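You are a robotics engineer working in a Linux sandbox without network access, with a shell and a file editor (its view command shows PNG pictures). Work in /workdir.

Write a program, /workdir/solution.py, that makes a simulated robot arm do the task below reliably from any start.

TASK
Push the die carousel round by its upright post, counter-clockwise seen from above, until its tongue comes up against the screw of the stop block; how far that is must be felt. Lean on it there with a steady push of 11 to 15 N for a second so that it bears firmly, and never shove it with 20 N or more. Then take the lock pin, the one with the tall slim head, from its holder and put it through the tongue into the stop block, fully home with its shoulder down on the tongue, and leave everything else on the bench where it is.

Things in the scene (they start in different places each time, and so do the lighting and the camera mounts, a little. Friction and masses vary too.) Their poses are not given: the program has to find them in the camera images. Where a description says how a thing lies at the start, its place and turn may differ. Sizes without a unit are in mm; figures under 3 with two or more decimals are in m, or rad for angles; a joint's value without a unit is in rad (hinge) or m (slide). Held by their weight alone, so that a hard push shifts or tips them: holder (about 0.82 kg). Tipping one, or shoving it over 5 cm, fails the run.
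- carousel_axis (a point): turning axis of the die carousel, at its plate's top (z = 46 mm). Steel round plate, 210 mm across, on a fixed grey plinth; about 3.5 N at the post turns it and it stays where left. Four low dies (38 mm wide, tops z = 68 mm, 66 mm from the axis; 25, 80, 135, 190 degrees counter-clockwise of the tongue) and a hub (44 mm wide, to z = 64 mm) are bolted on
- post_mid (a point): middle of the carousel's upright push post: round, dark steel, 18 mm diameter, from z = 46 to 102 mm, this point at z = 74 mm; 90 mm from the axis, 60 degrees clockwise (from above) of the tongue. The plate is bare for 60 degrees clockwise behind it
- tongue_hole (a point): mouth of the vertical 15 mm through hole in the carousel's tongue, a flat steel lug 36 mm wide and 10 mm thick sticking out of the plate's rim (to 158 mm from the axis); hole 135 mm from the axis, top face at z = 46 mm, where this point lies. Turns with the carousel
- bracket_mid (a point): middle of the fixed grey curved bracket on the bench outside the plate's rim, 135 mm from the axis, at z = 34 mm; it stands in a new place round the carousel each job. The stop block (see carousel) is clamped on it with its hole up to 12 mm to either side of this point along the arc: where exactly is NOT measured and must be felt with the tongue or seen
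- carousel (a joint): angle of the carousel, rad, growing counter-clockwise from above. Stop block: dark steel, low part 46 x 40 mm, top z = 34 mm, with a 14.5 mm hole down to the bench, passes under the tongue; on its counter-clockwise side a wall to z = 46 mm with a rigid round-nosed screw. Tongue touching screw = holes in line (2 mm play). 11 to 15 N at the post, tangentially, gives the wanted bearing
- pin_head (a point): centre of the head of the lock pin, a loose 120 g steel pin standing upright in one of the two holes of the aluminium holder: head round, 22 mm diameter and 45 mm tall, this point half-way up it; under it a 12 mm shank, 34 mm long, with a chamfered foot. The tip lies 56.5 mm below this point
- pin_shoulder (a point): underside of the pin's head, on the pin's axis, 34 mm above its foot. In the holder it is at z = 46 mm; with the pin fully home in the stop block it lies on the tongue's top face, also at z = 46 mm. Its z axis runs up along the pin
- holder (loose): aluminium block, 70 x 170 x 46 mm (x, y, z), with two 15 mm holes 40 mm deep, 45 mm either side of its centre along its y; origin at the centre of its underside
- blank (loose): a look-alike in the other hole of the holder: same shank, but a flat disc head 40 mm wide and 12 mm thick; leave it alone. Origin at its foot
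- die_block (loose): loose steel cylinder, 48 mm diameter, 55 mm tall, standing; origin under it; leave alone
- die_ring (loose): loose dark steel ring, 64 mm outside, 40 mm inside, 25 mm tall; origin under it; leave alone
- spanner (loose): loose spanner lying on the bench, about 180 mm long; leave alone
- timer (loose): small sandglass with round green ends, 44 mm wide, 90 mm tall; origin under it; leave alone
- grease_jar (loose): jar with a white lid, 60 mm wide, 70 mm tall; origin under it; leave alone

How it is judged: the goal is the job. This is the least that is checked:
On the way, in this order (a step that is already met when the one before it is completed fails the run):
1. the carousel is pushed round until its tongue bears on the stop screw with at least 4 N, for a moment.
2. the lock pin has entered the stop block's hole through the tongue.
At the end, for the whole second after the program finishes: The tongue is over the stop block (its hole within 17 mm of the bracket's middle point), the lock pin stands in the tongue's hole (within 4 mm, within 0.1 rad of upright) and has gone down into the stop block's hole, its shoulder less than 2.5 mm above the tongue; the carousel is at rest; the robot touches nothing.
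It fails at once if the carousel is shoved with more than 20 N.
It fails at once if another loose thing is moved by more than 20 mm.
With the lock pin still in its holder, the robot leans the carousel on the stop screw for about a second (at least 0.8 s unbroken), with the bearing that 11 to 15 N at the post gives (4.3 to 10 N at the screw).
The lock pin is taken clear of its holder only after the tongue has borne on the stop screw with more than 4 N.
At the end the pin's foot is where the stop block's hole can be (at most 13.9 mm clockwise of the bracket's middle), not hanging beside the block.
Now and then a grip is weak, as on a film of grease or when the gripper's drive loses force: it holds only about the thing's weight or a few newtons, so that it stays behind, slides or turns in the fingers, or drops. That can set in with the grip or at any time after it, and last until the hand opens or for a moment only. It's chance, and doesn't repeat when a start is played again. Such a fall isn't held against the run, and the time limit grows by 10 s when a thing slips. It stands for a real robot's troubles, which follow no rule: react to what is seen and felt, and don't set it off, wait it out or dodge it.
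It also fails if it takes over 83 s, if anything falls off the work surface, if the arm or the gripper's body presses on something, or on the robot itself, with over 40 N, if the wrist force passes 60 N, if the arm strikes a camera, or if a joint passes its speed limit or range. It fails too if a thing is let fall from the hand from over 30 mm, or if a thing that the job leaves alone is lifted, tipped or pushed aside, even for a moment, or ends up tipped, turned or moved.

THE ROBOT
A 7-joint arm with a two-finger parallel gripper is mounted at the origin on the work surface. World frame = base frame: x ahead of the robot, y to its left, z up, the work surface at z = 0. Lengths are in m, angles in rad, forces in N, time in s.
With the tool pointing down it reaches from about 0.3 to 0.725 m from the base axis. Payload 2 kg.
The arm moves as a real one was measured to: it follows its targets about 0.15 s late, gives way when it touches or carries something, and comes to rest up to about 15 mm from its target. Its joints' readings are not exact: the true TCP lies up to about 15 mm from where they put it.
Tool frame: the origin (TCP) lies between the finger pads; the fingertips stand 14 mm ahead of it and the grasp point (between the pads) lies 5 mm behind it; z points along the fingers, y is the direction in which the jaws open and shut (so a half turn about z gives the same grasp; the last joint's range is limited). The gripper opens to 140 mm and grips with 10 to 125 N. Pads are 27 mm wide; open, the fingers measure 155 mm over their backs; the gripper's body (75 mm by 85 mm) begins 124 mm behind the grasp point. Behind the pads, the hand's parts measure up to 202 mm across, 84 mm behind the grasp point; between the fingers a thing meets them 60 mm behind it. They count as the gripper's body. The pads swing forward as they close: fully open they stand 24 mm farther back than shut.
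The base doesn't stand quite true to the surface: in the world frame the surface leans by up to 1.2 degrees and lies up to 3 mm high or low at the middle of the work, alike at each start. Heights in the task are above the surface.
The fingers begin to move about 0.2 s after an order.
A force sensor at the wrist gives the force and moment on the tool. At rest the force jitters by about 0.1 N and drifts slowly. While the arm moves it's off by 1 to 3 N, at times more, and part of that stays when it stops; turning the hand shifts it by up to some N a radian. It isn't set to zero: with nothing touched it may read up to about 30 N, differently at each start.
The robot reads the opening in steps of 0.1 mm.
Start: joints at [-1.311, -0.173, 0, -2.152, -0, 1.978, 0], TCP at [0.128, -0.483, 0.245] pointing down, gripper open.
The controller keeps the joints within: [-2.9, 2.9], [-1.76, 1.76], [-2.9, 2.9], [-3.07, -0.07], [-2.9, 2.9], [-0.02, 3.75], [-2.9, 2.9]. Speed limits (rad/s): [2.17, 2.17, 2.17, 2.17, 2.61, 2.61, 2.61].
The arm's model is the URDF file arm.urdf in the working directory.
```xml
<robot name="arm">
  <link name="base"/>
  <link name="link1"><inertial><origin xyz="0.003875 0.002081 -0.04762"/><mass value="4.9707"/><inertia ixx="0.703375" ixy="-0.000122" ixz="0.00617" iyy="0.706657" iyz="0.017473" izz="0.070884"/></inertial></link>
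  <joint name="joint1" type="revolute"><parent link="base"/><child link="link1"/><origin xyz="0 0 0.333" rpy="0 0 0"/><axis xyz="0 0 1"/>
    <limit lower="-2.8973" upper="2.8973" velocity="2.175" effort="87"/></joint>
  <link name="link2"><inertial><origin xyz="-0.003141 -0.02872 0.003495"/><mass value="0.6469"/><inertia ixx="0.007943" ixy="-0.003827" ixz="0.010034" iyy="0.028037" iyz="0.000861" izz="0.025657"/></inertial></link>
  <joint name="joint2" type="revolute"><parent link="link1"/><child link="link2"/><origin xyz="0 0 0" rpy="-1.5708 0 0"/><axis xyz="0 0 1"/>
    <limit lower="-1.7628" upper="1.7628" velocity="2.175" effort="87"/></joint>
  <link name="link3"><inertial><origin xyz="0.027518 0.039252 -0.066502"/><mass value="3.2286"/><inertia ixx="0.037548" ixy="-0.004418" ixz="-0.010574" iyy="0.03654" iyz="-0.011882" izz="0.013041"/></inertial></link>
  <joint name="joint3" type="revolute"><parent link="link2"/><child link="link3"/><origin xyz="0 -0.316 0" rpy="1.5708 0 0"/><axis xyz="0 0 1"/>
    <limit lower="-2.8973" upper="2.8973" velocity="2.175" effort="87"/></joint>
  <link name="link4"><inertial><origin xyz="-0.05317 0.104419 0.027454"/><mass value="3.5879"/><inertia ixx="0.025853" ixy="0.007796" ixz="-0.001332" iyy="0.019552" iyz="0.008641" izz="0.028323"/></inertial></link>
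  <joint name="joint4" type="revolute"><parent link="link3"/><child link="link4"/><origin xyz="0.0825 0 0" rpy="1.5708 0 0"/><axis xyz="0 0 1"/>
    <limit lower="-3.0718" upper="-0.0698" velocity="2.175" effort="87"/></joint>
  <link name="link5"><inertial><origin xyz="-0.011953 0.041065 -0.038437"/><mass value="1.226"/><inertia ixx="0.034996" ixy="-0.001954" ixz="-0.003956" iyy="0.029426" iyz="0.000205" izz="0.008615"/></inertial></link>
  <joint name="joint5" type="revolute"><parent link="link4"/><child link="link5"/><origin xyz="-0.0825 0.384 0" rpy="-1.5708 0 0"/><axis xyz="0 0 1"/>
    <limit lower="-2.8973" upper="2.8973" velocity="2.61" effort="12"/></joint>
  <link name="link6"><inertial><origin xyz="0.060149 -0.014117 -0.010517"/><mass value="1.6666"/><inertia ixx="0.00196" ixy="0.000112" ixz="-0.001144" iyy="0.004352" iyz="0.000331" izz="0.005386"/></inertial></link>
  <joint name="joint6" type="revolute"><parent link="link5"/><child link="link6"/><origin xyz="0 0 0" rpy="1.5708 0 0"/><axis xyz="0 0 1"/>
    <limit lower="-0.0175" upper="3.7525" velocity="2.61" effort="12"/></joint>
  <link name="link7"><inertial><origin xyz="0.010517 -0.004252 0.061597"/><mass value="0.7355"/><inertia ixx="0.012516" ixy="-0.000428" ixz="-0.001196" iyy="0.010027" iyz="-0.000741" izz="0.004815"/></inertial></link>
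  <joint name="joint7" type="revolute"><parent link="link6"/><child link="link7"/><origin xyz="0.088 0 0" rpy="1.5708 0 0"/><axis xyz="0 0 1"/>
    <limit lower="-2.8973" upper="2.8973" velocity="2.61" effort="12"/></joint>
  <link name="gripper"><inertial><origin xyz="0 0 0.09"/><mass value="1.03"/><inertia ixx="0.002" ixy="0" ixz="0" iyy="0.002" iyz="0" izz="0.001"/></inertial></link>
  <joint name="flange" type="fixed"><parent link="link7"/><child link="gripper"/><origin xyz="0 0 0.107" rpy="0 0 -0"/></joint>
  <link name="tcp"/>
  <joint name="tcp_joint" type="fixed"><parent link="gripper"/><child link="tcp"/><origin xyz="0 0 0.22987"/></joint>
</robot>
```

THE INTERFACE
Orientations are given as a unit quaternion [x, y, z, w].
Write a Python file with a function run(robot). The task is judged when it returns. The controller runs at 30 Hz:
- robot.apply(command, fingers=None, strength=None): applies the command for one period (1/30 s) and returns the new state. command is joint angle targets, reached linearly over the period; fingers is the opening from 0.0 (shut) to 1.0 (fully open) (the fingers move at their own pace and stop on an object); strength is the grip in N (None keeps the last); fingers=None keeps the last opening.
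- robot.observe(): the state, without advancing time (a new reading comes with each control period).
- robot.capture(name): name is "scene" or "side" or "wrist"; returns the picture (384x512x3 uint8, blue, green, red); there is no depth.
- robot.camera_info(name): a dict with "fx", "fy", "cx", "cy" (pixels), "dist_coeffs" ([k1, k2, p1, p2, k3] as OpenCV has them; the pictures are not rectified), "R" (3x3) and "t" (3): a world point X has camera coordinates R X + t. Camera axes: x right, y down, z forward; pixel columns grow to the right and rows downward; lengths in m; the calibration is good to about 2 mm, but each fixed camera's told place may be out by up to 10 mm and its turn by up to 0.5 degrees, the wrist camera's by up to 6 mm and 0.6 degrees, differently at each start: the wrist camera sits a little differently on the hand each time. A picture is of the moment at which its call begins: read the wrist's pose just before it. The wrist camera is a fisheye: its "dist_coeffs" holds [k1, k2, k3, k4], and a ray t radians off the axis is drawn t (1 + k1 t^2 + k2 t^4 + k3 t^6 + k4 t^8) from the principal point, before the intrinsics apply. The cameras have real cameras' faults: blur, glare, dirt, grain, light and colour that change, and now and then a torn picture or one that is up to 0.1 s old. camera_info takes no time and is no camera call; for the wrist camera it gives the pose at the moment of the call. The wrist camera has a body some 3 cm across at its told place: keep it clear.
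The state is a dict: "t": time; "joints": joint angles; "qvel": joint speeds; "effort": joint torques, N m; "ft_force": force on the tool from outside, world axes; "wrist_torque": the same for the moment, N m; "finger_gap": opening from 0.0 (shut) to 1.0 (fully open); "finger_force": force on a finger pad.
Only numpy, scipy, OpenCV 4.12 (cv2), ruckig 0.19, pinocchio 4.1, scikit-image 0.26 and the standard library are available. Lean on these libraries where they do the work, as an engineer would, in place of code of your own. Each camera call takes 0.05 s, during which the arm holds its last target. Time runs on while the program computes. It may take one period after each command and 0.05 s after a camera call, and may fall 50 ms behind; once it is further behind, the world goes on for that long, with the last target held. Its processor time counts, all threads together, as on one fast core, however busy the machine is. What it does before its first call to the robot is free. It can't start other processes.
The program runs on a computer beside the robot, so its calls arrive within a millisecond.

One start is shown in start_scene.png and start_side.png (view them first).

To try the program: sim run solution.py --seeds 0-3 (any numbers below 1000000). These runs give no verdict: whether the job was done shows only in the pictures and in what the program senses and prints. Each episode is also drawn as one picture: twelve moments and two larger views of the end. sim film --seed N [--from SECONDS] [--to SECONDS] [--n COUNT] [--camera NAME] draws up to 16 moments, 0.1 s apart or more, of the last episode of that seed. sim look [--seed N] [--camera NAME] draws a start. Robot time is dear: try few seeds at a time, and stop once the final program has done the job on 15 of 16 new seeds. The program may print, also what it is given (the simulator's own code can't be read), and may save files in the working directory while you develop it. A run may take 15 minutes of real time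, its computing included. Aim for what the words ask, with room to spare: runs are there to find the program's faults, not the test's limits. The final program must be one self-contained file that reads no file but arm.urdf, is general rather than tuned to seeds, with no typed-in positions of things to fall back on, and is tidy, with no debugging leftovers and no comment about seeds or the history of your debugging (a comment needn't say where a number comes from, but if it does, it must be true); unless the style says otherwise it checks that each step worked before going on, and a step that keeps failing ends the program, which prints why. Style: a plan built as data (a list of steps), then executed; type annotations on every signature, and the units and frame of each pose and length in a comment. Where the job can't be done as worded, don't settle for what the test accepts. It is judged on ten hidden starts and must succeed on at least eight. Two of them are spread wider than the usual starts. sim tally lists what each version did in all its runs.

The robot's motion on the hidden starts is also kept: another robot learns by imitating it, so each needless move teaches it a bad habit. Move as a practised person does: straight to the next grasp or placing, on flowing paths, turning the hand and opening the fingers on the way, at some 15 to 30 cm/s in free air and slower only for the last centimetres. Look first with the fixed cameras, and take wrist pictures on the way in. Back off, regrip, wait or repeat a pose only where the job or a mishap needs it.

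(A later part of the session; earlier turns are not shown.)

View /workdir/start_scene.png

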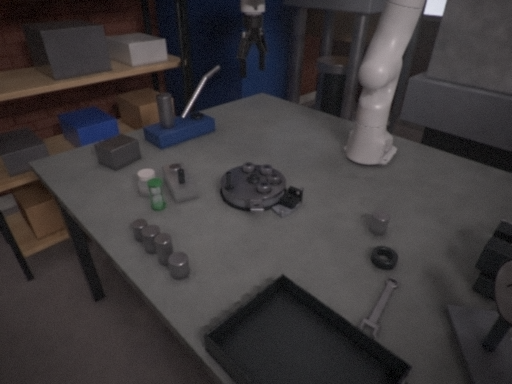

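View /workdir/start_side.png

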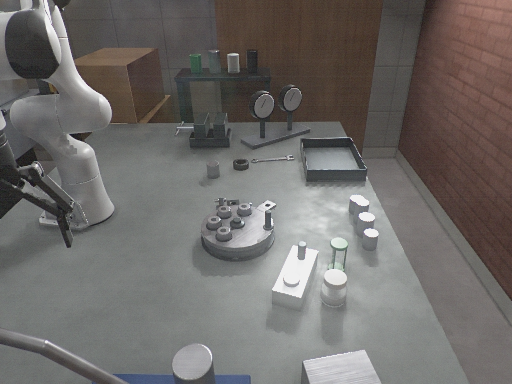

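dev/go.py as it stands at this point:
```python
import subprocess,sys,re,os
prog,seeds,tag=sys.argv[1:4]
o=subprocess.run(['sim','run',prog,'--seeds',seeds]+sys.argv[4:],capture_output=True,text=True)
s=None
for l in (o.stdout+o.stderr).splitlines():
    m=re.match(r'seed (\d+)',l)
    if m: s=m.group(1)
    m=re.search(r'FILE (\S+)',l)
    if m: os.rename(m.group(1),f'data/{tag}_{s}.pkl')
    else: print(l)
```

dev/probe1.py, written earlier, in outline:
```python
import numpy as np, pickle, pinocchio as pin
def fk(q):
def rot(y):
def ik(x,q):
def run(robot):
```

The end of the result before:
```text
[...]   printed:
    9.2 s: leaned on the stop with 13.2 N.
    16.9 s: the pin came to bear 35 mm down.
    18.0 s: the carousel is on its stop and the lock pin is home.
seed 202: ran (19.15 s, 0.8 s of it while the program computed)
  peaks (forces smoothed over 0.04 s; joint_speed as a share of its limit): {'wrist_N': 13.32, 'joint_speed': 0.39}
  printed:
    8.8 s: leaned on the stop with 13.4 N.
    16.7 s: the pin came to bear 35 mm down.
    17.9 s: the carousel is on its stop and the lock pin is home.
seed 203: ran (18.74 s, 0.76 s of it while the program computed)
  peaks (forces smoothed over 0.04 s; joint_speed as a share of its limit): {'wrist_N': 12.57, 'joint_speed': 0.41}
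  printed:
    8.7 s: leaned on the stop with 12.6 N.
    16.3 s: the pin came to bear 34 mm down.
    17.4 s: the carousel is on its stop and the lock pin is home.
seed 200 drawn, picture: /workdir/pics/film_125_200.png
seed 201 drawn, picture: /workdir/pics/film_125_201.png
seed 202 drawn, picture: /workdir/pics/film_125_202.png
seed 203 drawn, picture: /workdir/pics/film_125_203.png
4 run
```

```bash
cd /workdir && sim run solution.py --seeds 204-209
```

View /workdir/pics/film_125_200.png

```text
seed 204: ran (19.38 s, 0.83 s of it while the program computed)
  peaks (forces smoothed over 0.04 s; joint_speed as a share of its limit): {'wrist_N': 13.05, 'joint_speed': 0.41}
  printed:
    8.6 s: leaned on the stop with 12.8 N.
    16.9 s: the pin came to bear 34 mm down.
    18.1 s: the carousel is on its stop and the lock pin is home.
seed 205: ran (19.73 s, 0.78 s of it while the program computed)
  peaks (forces smoothed over 0.04 s; joint_speed as a share of its limit): {'wrist_N': 13.78, 'joint_speed': 0.38}
  printed:
    9.0 s: leaned on the stop with 13.5 N.
    17.3 s: the pin came to bear 35 mm down.
    18.4 s: the carousel is on its stop and the lock pin is home.
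seed 206: ran (20.7 s, 0.85 s of it while the program computed)
  peaks (forces smoothed over 0.04 s; joint_speed as a share of its limit): {'wrist_N': 13.31, 'joint_speed': 0.38}
  printed:
    9.7 s: leaned on the stop with 13.2 N.
    18.2 s: the pin came to bear 37 mm down.
    19.4 s: the carousel is on its stop and the lock pin is home.
seed 207: ran (15.27 s, 1.62 s of it while the program computed)
  peaks (forces smoothed over 0.04 s; joint_speed as a share of its limit): {'wrist_N': 13.28, 'joint_speed': 0.39}
  printed:
    8.9 s: leaned on the stop with 13.1 N.
    11.3 s: could not take the pin: the fingers did not close on its head.
    13.0 s: could not find the pin: it is not clearly seen within reach.
    13.6 s: could not find the pin: it is not clearly seen within reach.
    No tries are left for this step: giving up.
seed 208: ran (24.15 s, 0.93 s of it while the program computed)
  peaks (forces smoothed over 0.04 s; joint_speed as a share of its limit): {'wrist_N': 13.47, 'joint_speed': 0.33}
  printed:
    14.2 s: leaned on the stop with 13.7 N.
    21.7 s: the pin came to bear 37 mm down.
    22.9 s: the carousel is on its stop and the lock pin is home.
seed 209: ran (18.33 s, 0.88 s of it while the program computed)
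  peaks (forces smoothed over 0.04 s; joint_speed as a share of its limit): {'wrist_N': 12.92, 'joint_speed': 0.39}
  printed:
    8.3 s: leaned on the stop with 13.0 N.
    15.8 s: the pin came to bear 35 mm down.
    17.0 s: the carousel is on its stop and the lock pin is home.
seed 204 drawn, picture: /workdir/pics/film_131_204.png
seed 205 drawn, picture: /workdir/pics/film_131_205.png
seed 206 drawn, picture: /workdir/pics/film_131_206.png
seed 207 drawn, picture: /workdir/pics/film_131_207.png
seed 208 drawn, picture: /workdir/pics/film_131_208.png
seed 209 drawn, picture: /workdir/pics/film_131_209.png
6 run
```

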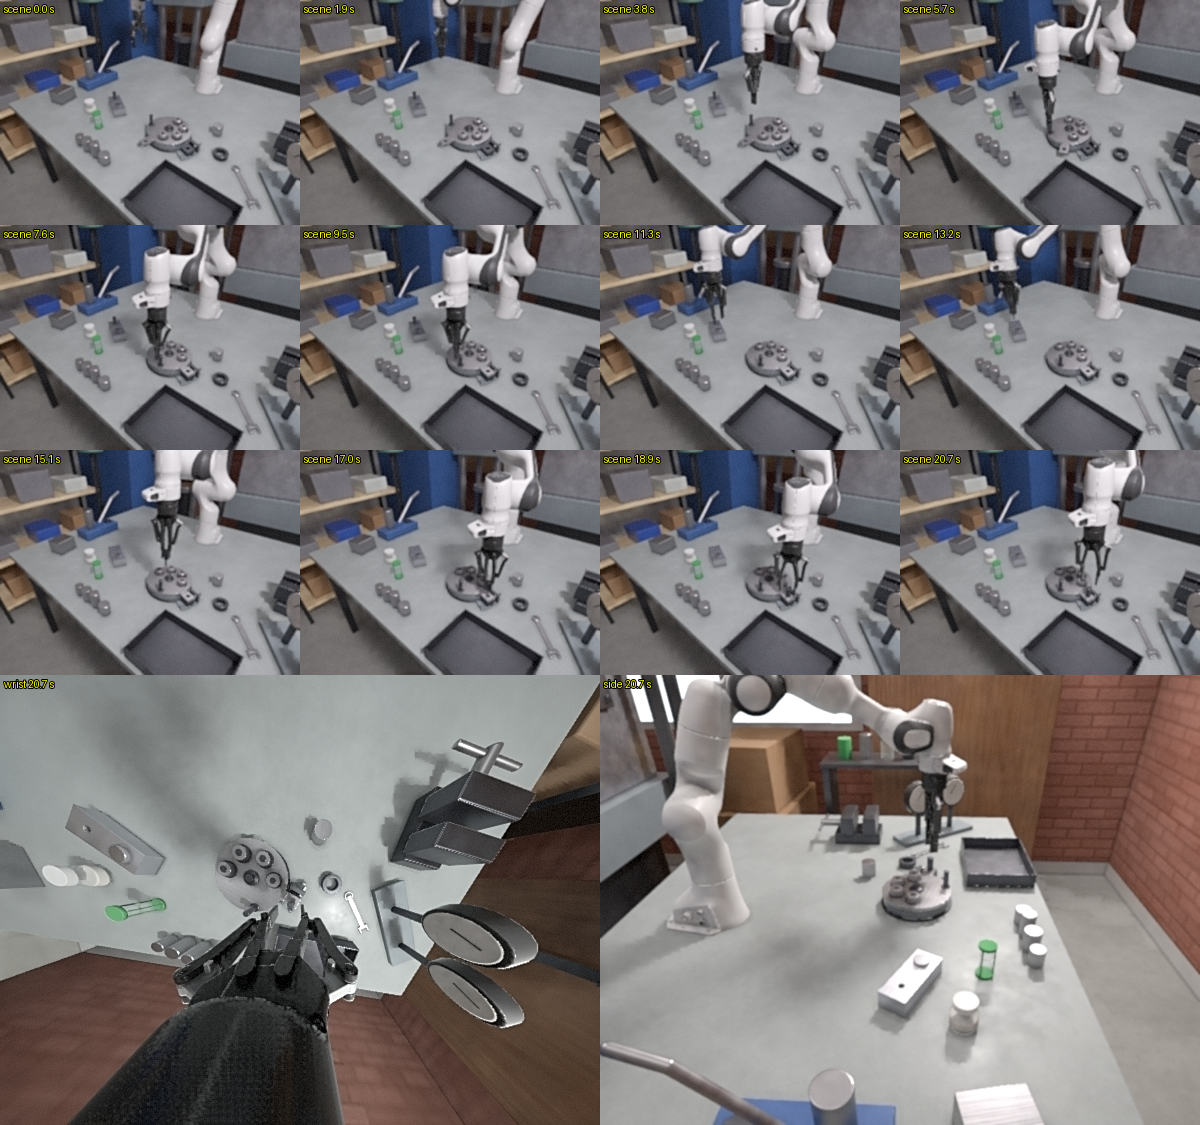

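View /workdir/pics/film_131_207.png

```bash
cd /workdir && python3 dev/go.py dev/devsol.py 207-208 r; cat dev/trk.py dev/draw.py
```

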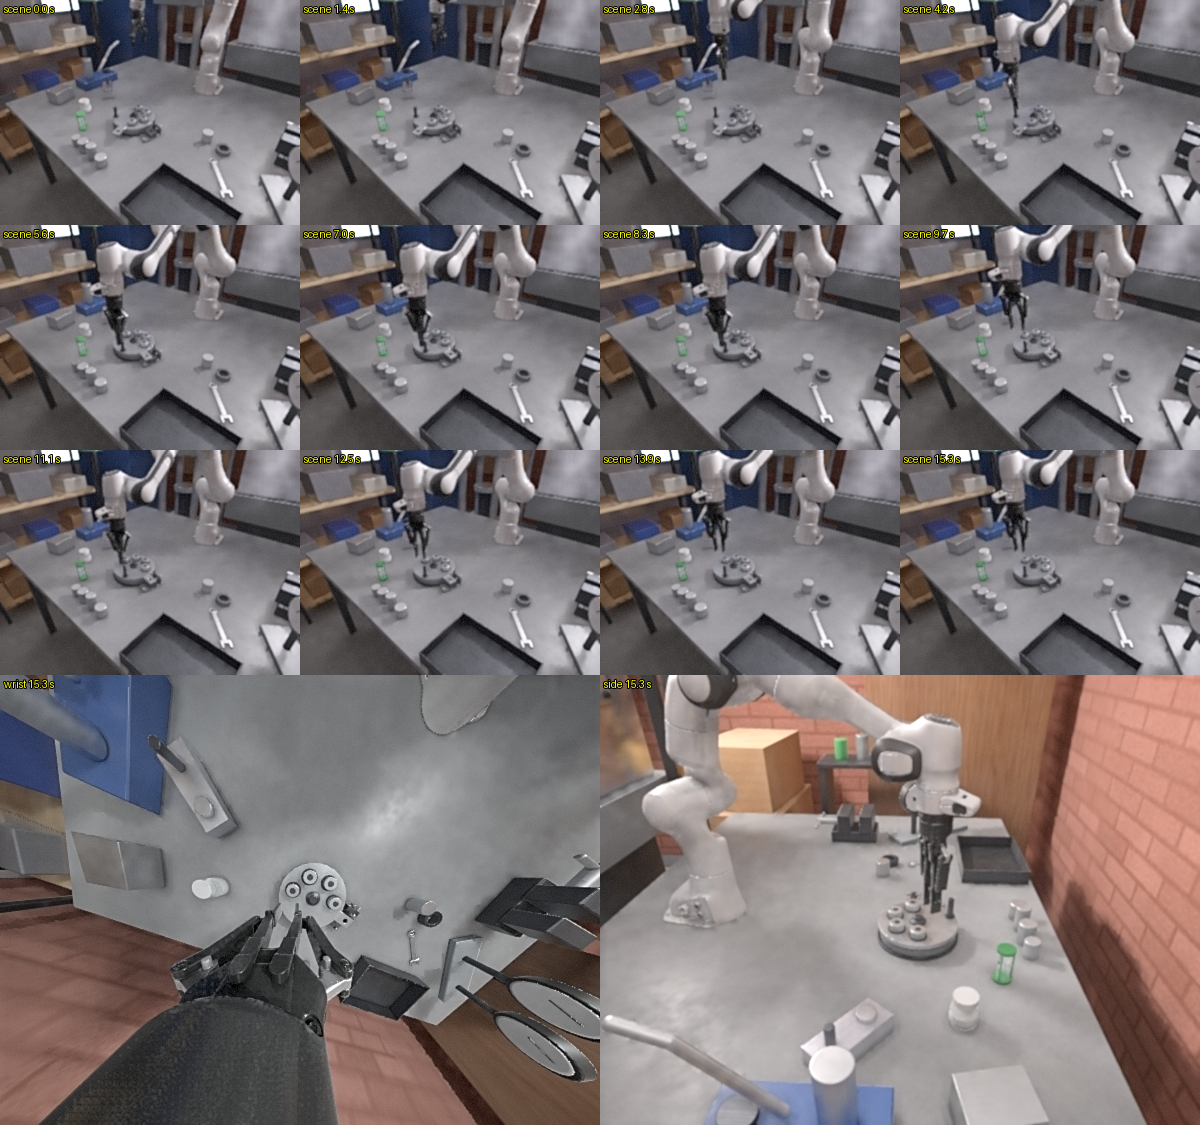

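```text
seed 207: ran (18.49 s, 0.76 s of it while the program computed)
  peaks (forces smoothed over 0.04 s; joint_speed as a share of its limit): {'wrist_N': 57.94, 'joint_speed': 0.39}
  printed:
    0.00 mount [-4.024  3.595 -0.988] 0.974
    0.30 survey [ 0.563 -0.102  0.046] 0.209 0.392 [ 0.593 -0.135  0.046] -2.304 0.313
    3.82 stop [66.937 66.979 66.936 67.067 67.146]
    6.38 felt 67.079 -0.156 3.792 -0.222
    8.68 lean 13.354 [-5.482 12.211 -0.434] [-0.435 10.772  1.296]
    8.7 s: leaned on the stop with 13.4 N.
    10.57 grip 26.335 48.628 [-0.052 -0.594  1.075] [ 0.001  0.    -1.   ] 0.405
    10.9 s: could not bring the pin to the tongue: something holds the hand down.
    12.1 s: could not bring the pin to the tongue: something holds the hand down.
    13.4 s: could not bring the pin to the tongue: something holds the hand down.
    14.7 s: could not bring the pin to the tongue: something holds the hand down.
    16.0 s: could not bring the pin to the tongue: something holds the hand down.
    No tries are left for this step: giving up.
seed 208: ran (24.17 s, 0.84 s of it while the program computed)
  peaks (forces smoothed over 0.04 s; joint_speed as a share of its limit): {'wrist_N': 13.6, 'joint_speed': 0.35}
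  printed:
    0.00 mount [-0.774 -2.823 -3.418] 0.974
    0.30 survey [0.551 0.045 0.046] 0.628 0.341 [ 0.44  -0.201  0.046] 0.070 0.457
    4.27 stop [95.819]
    11.80 felt 95.195 -149.531 4.059 0.330
    14.07 lean 13.654 [-13.04    4.058   1.481] [-8.497  5.48  -3.522]
    14.1 s: leaned on the stop with 13.7 N.
    16.80 grip 19.435 58.728 [-0.878 -0.765  1.152] [ 0.006  0.004 -1.   ] 1.289
    19.43 over 1.289 0.000 -4.500 0.000 5
    21.43 lowered [-0.634 -1.028 37.018] [-0.696  0.427  5.774] 60.081
    21.4 s: the pin came to bear 37 mm down.
    22.62 stands 0.581 0.462
    22.6 s: the carousel is on its stop and the lock pin is home.
seed 207 drawn, picture: /workdir/pics/film_133_207.png
seed 208 drawn, picture: /workdir/pics/film_133_208.png
2 run
import sys,pickle;sys.path.insert(0,'dev')
from lib import *;from probe1 import fk;from draw import *
np.set_printoptions(precision=1,suppress=True,linewidth=220,formatter={'float':lambda x:'%6.1f'%x})
SH={'carousel':(carousel_shape(False),HOLE),'holder':(holder_shape(),PIN_SEAT)};ts=[]
for sd in sys.argv[2:]:
  d=pickle.load(open(f'data/r_{sd}.pkl','rb'))
  for i,name,ok,vp,seen,pose,vel in d['track']:
    n,st,ci,im=d['pics'][i];v=View(im,ci);v.pose=pino.SE3(vp);sh,pt=SH[name];T=fk(st['joints']);pose=pino.SE3(pose)
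    v.hide([carry(T,b) for b in hand_parts(st['finger_gap']*STROKE)])
    f=lambda p:np.r_[p.act(pt)*1e3,pino.log3(p.rotation@upright(UP,yaw_of(p)).rotation.T)[:2]*57.3,yaw_of(p)*57.3]
    print(sd,'%5.2f'%st['t'],name[:3],'v',vel*1e3,f(pino.SE3(seen)) if ok else None,f(pose))
    if name[0] in sys.argv[1]: ts.append(tile(v,[(sh,pino.SE3(seen))] if ok else [],pose.act(pt*.5),45 if name=='holder' else 60,320,'%s %.1f'%(sd,st['t'])))
sheet(ts,6,'pics/w.png')
import cv2,numpy as np
def tile(v,items,c,w=50,size=400,label=''):
    x,y=np.clip(np.rint(v.project(np.asarray(c,float))).astype(int),w,(512-w,384-w));k=size/(2*w)
    t=cv2.resize(v.grey[y-w:y+w,x-w:x+w],(size,size),interpolation=cv2.INTER_CUBIC);a,b=np.percentile(t,[.5,99.5])
    t=cv2.cvtColor(np.clip((t-a)/(b-a)*255,0,255).astype(np.uint8),cv2.COLOR_GRAY2BGR)
    m=cv2.resize(v.hidden[y-w:y+w,x-w:x+w],(size,size),interpolation=0);t[...,0]=np.maximum(t[...,0],m*110);t[...,2][m>0]//=2
    for sh,pose in items:
        _,p,n,d=v.outline(sh,pose)
        for q,dd in zip(p,d): cv2.circle(t,tuple(np.rint((q-(x-w,y-w)+.5)*k-.5).astype(int).tolist()),1,(0,0,255) if dd else (0,200,0),-1)
    cv2.putText(t,label,(4,16),0,.5,(0,160,255),2);return t
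def sheet(ts,n,f):
    ts=ts+[ts[0]*0]*(-len(ts)%n);cv2.imwrite(f,np.vstack([np.hstack(ts[i:i+n]) for i in range(0,len(ts),n)]))
```

```bash
cd /workdir && cat dev/t6.py; python3 - <<'E'
import pickle,glob,numpy as np
np.set_printoptions(precision=2,suppress=True,linewidth=200)
d=pickle.load(open('data/r_207.pkl','rb'));print([a for t,a in d['msg'] if a[0]=='v'][:2])
for f in sorted(glob.glob('data/r_*.pkl')):
    d=pickle.load(open(f,'rb'));print(f[7:-4],np.array([a[1] for t,a in d['msg'] if a[0]=='v' and isinstance(a[1],float)]))
d=pickle.load(open('data/p0_100.pkl','rb'));print(type(d), d.keys() if isinstance(d,dict) else len(d))
E
```

```text
import sys,pickle,time;sys.path.insert(0,'dev')
import lib
from lib import *;from probe1 import fk
C,H=carousel_shape(True),holder_shape()
lib.dbg=lambda _,r:print(*['(%d,%d,%d) %.2f'%(*p,y,s) for p,y,s in [r[0],max(r[1:],key=lambda x:x[2])]],end=' | ')
for s in range(100,148):
    d=pickle.load(open(f'data/p0_{s}.pkl','rb'));t=time.process_time()
    vs=[View(d[c][1][0],d[c][0]) for c in('side','scene','wrist')];print(s,end=' ');T=fk(d['s']['joints'])
    for v in vs:v.hide([carry(T,b) for b in hand_parts(.14)])
    for sh in (C,H): survey(vs[:2],vs[2],sh)
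    print('%.2fs'%(time.process_time()-t))
[('v', [(array([ 563., -102.]), 12, 0.39), (array([ 566., -102.]), -40, 0.22), (array([ 563., -102.]), 68, 0.22)]), ('v', [(array([ 593., -135.]), -132, 0.31), (array([ 581., -165.]), -96, 0.3), (array([ 632., -123.]), 176, 0.28)])]
0 []
1 []
124 [0.41 0.47 0.49 0.51 0.52 0.51]
125 [0.67 0.63 0.58 0.61 0.62 0.57]
126 [0.66 0.61 0.6  0.53 0.52 0.53]
127 [0.65 0.61 0.62 0.61 0.62 0.58]
128 [0.76 0.75 0.7  0.65 0.59 0.52]
129 [0.73 0.69 0.71 0.68 0.62 0.65]
130 [0.65 0.68 0.67 0.62 0.57 0.62]
131 [0.67 0.63 0.62 0.52 0.46 0.49]
14 [0.55 0.53 0.53 0.55 0.58 0.58 0.55]
15 [0.36 0.4  0.43 0.38 0.37 0.54 0.31]
16 [0.64 0.65 0.61 0.56 0.56 0.56 0.55]
17 [0.72 0.7  0.72 0.72 0.65 0.64]
18 [0.54 0.64 0.62 0.59 0.52 0.51 0.52]
19 [0.67 0.66 0.67 0.62 0.56 0.53 0.53]
2 []
20 [0.67 0.61 0.63 0.57 0.47 0.53 0.46]
207 [0.54 0.56 0.49 0.42 0.45 0.44]
208 [0.38 0.32 0.34 0.41 0.39 0.37]
21 [0.66 0.67 0.68 0.68 0.51 0.52]
22 [0.67 0.69 0.64 0.6  0.53 0.52 0.52]
23 [0.8  0.82 0.84 0.73 0.59 0.57 0.61]
24 [0.72 0.73 0.71 0.65 0.59 0.54]
25 [0.47 0.71 0.67 0.65 0.62 0.61 0.6 ]
26 [0.46 0.46 0.45 0.52 0.51 0.53 0.51]
27 [0.68 0.65 0.64 0.62 0.54 0.52]
28 [0.47 0.47 0.45 0.38 0.24 0.25]
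3 []
30 [0.48 0.54 0.56 0.58 0.56 0.55]
31 [0.45 0.46 0.42 0.44 0.49 0.48]
4 []
40 [0.6  0.58 0.57 0.55 0.56 0.57]
41 [0.78 0.77 0.72 0.67 0.67 0.66]
42 [0.56 0.65 0.66 0.6  0.62 0.6 ]
43 [0.75 0.65 0.49 0.58 0.54 0.45]
5 []
6 []
7 []
<class 'dict'> dict_keys(['scene', 'side', 'wrist', 's'])
```

```bash
cd /workdir && cat > dev/t7.py <<'E'
import sys,pickle,time,glob;sys.path.insert(0,'dev')
from lib import *;from probe1 import fk
np.set_printoptions(precision=2,suppress=True,linewidth=220)
H=holder_shape();ST=stop_shape()
def survey2(views,shape,taken,nprop):
    pitch, cells = 6 * MM, (48, 108)
    poses = [upright(np.array([0.5, 0, DECK]), yaw) for yaw in np.radians(np.arange(0, 360, 8))]
    slack, ends = (3, 7, 7), ("wrap", "nearest", "nearest")
    scores = [match(view, shape, poses, cells, pitch) for view in views[:nprop]]
    total = sum(0.85 * ndimage.maximum_filter(score, slack, mode=ends) + 0.15 * score for score in scores) / len(scores)
    x,y=np.ogrid[-48:49,-108:109];total[:,np.hypot(.5+x*pitch-taken[0],y*pitch-taken[1])<.15]=0
    results=[]
    for _ in range(3):
        proposal, rough = best_match(total, poses, pitch)
        k, i, j = np.unravel_index(total.argmax(), total.shape)
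        total[np.arange(k - 3, k + 4) % len(poses), max(i - 9, 0):i + 10, max(j - 9, 0):j + 10] = 0
        found, marks = zip(*(match_near(view, shape, proposal, 33 * MM, 0.14) for view in views))
        results.append((nudged(proposal, np.median([difference(pose, proposal) for pose in found], 0)),float(np.mean([rough, *marks])),rough,np.array(marks)))
    return results
for f in sorted(glob.glob('data/r_*.pkl')):
    d=pickle.load(open(f,'rb'));mt=pino.SE3(d['mount'])
    def V(p):
        n,st,ci,im=p;v=View(im,ci);T=fk(st['joints'])
        if n=='wrist':v.pose=T*mt*T.inverse()*v.pose
        v.hide([carry(T,b) for b in hand_parts(st['finger_gap']*STROKE)]);return v
    P=d['pics'];i=[p[0] for p in P].index('side')
    tl=[t for t,a in d['msg'] if a[0]=='felt'][0];K=[k for k in d['track'] if k[1]=='carousel' and P[k[0]][1]['t']<tl]
    car=pino.SE3(K[-1][5]);vs=[V(P[i]),V(P[i+1]),V(P[i-1]),V(P[K[-1][0]])]
    for v in vs: v.hide([carry(car,Cylinder(-DECK*UP,.105,.068,True,0).rims(12)[:,PLACE])]) if len(sys.argv)>1 else 0
    t=time.process_time();R=survey2(vs,H,car.translation,2);b=max(range(3),key=lambda i:R[i][1])
    print(f[7:-4],b,*['(%d,%d,%d) %.2f r%.2f %s'%(*r[0].translation[:2]/MM,np.degrees(yaw_of(r[0])),*r[1:]) for r in sorted(R,key=lambda r:-r[1])[:2]],'%.2fs'%(time.process_time()-t),end=' ')
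    turns=np.radians(np.arange(16,200,1.));o=[]
    for k in K:
        if k[2]:
            v=V(P[k[0]]);s=[agreement(v,ST,pino.SE3(k[4])*upright(np.zeros(3),u)) for u in turns]
            if max(s)<.42:o.append('%d:%.2f'%(16+np.argmax(s),max(s)))
    print('felt %d'%[a[1] for t,a in d['msg'] if a[0]=='felt'][0],*o)
E
python3 dev/t7.py
```

```text
0 0 (360,-252,-152) 0.40 r0.50 [0.66 0.46 0.33 0.02] (420,-289,96) 0.24 r0.34 [0.35 0.36 0.13 0.  ] 0.36s felt 76
1 0 (524,-475,-40) 0.31 r0.37 [0.6  0.32 0.24 0.  ] (606,-409,111) 0.23 r0.28 [0.34 0.3  0.23 0.  ] 0.34s felt 67
124 0 (455,-222,171) 0.50 r0.50 [0.69 0.48 0.52 0.3 ] (441,-315,-8) 0.34 r0.36 [0.49 0.32 0.31 0.21] 0.33s felt 61 62:0.41
125 0 (539,-259,0) 0.42 r0.51 [0.52 0.52 0.55 0.  ] (557,-175,172) 0.30 r0.35 [0.36 0.38 0.35 0.07] 0.35s felt 72
126 0 (498,-436,-32) 0.42 r0.44 [0.58 0.44 0.62 0.  ] (554,-355,143) 0.28 r0.34 [0.32 0.39 0.35 0.  ] 0.35s felt 73
127 0 (504,-297,8) 0.46 r0.38 [0.44 0.38 0.6  0.48] (531,544,-35) 0.31 r0.27 [0.42 0.18 0.36 0.31] 0.36s felt 71
128 0 (560,-307,34) 0.38 r0.39 [0.54 0.4  0.52 0.03] (524,-229,-157) 0.25 r0.27 [0.31 0.26 0.35 0.04] 0.37s felt 78
129 0 (536,-379,25) 0.38 r0.41 [0.54 0.43 0.53 0.  ] (500,-298,-155) 0.29 r0.32 [0.35 0.33 0.38 0.05] 0.38s felt 90
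130 0 (399,-402,-15) 0.42 r0.40 [0.51 0.43 0.63 0.13] (434,-322,148) 0.30 r0.30 [0.31 0.36 0.36 0.17] 0.35s felt 73
131 0 (360,-313,176) 0.44 r0.48 [0.62 0.44 0.58 0.1 ] (360,-396,-2) 0.29 r0.32 [0.41 0.34 0.38 0.01] 0.37s felt 74
14 0 (638,-271,176) 0.41 r0.45 [0.61 0.48 0.5  0.  ] (632,-364,-3) 0.27 r0.28 [0.39 0.3  0.39 0.  ] 0.38s felt 76
15 0 (527,-261,-163) 0.40 r0.43 [0.61 0.4  0.58 0.  ] (549,-348,11) 0.27 r0.31 [0.42 0.26 0.35 0.  ] 0.36s felt 73 74:0.36 74:0.40 50:0.37 49:0.37 50:0.31
16 0 (426,-204,24) 0.47 r0.42 [0.52 0.45 0.51 0.44] (447,-186,60) 0.32 r0.32 [0.36 0.33 0.26 0.32] 0.35s felt 102
17 0 (518,-295,3) 0.40 r0.40 [0.5  0.46 0.58 0.04] (506,-207,-173) 0.31 r0.32 [0.4  0.33 0.39 0.11] 0.35s felt 95
18 0 (440,-410,-22) 0.39 r0.40 [0.57 0.37 0.58 0.04] (469,-327,155) 0.29 r0.33 [0.43 0.29 0.3  0.08] 0.35s felt 69
19 0 (417,-433,0) 0.45 r0.53 [0.64 0.45 0.64 0.  ] (392,-427,-38) 0.28 r0.31 [0.34 0.34 0.41 0.  ] 0.34s felt 80
2 0 (425,-286,11) 0.38 r0.50 [0.59 0.5  0.3  0.01] (399,-207,-162) 0.24 r0.31 [0.37 0.3  0.15 0.05] 0.34s felt 58
20 0 (584,-418,13) 0.36 r0.36 [0.51 0.36 0.56 0.  ] (569,-331,-165) 0.26 r0.27 [0.29 0.3  0.34 0.08] 0.34s felt 98
207 0 (425,-471,142) 0.26 r0.26 [0.39 0.3  0.34 0.01] (443,-496,104) 0.19 r0.22 [0.26 0.25 0.21 0.01] 0.32s felt 67 67:0.42
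208 0 (441,-202,4) 0.44 r0.41 [0.59 0.4  0.42 0.39] (440,-118,-178) 0.32 r0.30 [0.44 0.28 0.29 0.29] 0.30s felt 95 96:0.38 121:0.32 96:0.34 96:0.41 96:0.39 96:0.37
21 0 (504,-441,165) 0.36 r0.37 [0.6  0.23 0.61 0.  ] (488,-528,-10) 0.24 r0.27 [0.4  0.19 0.35 0.  ] 0.31s felt 49
22 0 (425,-369,176) 0.41 r0.44 [0.68 0.26 0.67 0.  ] (419,-469,-2) 0.27 r0.28 [0.43 0.23 0.39 0.  ] 0.31s felt 88
23 0 (468,-450,171) 0.39 r0.41 [0.63 0.35 0.56 0.  ] (452,-538,-12) 0.25 r0.28 [0.37 0.25 0.34 0.  ] 0.31s felt 78
24 0 (537,-384,16) 0.40 r0.46 [0.56 0.45 0.52 0.  ] (516,-297,-167) 0.27 r0.31 [0.39 0.3  0.33 0.  ] 0.31s felt 96
25 0 (539,-441,-20) 0.37 r0.35 [0.67 0.3  0.51 0.01] (571,-357,157) 0.27 r0.30 [0.41 0.26 0.33 0.04] 0.30s felt 95
26 0 (446,-306,12) 0.51 r0.46 [0.62 0.45 0.55 0.48] (434,-219,-178) 0.33 r0.33 [0.45 0.26 0.32 0.29] 0.32s felt 49
27 0 (471,-438,-19) 0.49 r0.36 [0.5  0.4  0.67 0.53] (507,-358,156) 0.32 r0.29 [0.26 0.36 0.34 0.38] 0.35s felt 51
28 0 (605,-202,176) 0.42 r0.50 [0.65 0.47 0.47 0.03] (591,-295,-6) 0.27 r0.34 [0.37 0.32 0.32 0.  ] 0.33s felt 73 75:0.38 75:0.23 75:0.25
3 0 (608,-363,172) 0.38 r0.48 [0.68 0.49 0.27 0.  ] (641,-406,76) 0.28 r0.37 [0.42 0.42 0.2  0.  ] 0.34s felt 66
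30 0 (594,-264,-148) 0.41 r0.48 [0.63 0.47 0.46 0.02] (656,-336,53) 0.28 r0.35 [0.4  0.33 0.32 0.  ] 0.34s felt 51
31 0 (510,-280,-147) 0.37 r0.40 [0.41 0.5  0.57 0.  ] (563,-355,35) 0.23 r0.27 [0.23 0.31 0.35 0.  ] 0.35s felt 62 41:0.42
4 0 (428,-222,-155) 0.38 r0.46 [0.61 0.45 0.34 0.04] (419,-219,-136) 0.24 r0.31 [0.3  0.35 0.21 0.01] 0.34s felt 66
40 0 (485,-445,-37) 0.41 r0.41 [0.62 0.41 0.63 0.  ] (537,-373,139) 0.27 r0.31 [0.35 0.36 0.34 0.  ] 0.31s felt 62
41 0 (463,-364,-152) 0.51 r0.49 [0.66 0.44 0.61 0.36] (504,-444,19) 0.32 r0.34 [0.41 0.34 0.38 0.14] 0.35s felt 89
42 0 (489,-295,-11) 0.42 r0.41 [0.46 0.52 0.6  0.08] (507,-211,160) 0.29 r0.31 [0.3  0.37 0.4  0.09] 0.35s felt 87
43 0 (432,-442,154) 0.39 r0.42 [0.61 0.29 0.64 0.  ] (406,-441,-171) 0.23 r0.25 [0.34 0.18 0.38 0.01] 0.35s felt 79
5 0 (441,-217,-20) 0.36 r0.46 [0.56 0.5  0.27 0.02] (465,-145,158) 0.26 r0.34 [0.4  0.35 0.17 0.06] 0.34s felt 59 69:0.26 61:0.41
6 0 (626,-333,-39) 0.34 r0.43 [0.59 0.47 0.21 0.02] (679,-261,144) 0.25 r0.32 [0.37 0.36 0.15 0.04] 0.32s felt 89
7 0 (500,-258,-160) 0.31 r0.41 [0.52 0.37 0.25 0.  ] (522,-331,18) 0.23 r0.29 [0.34 0.27 0.23 0.  ] 0.34s felt 94
```

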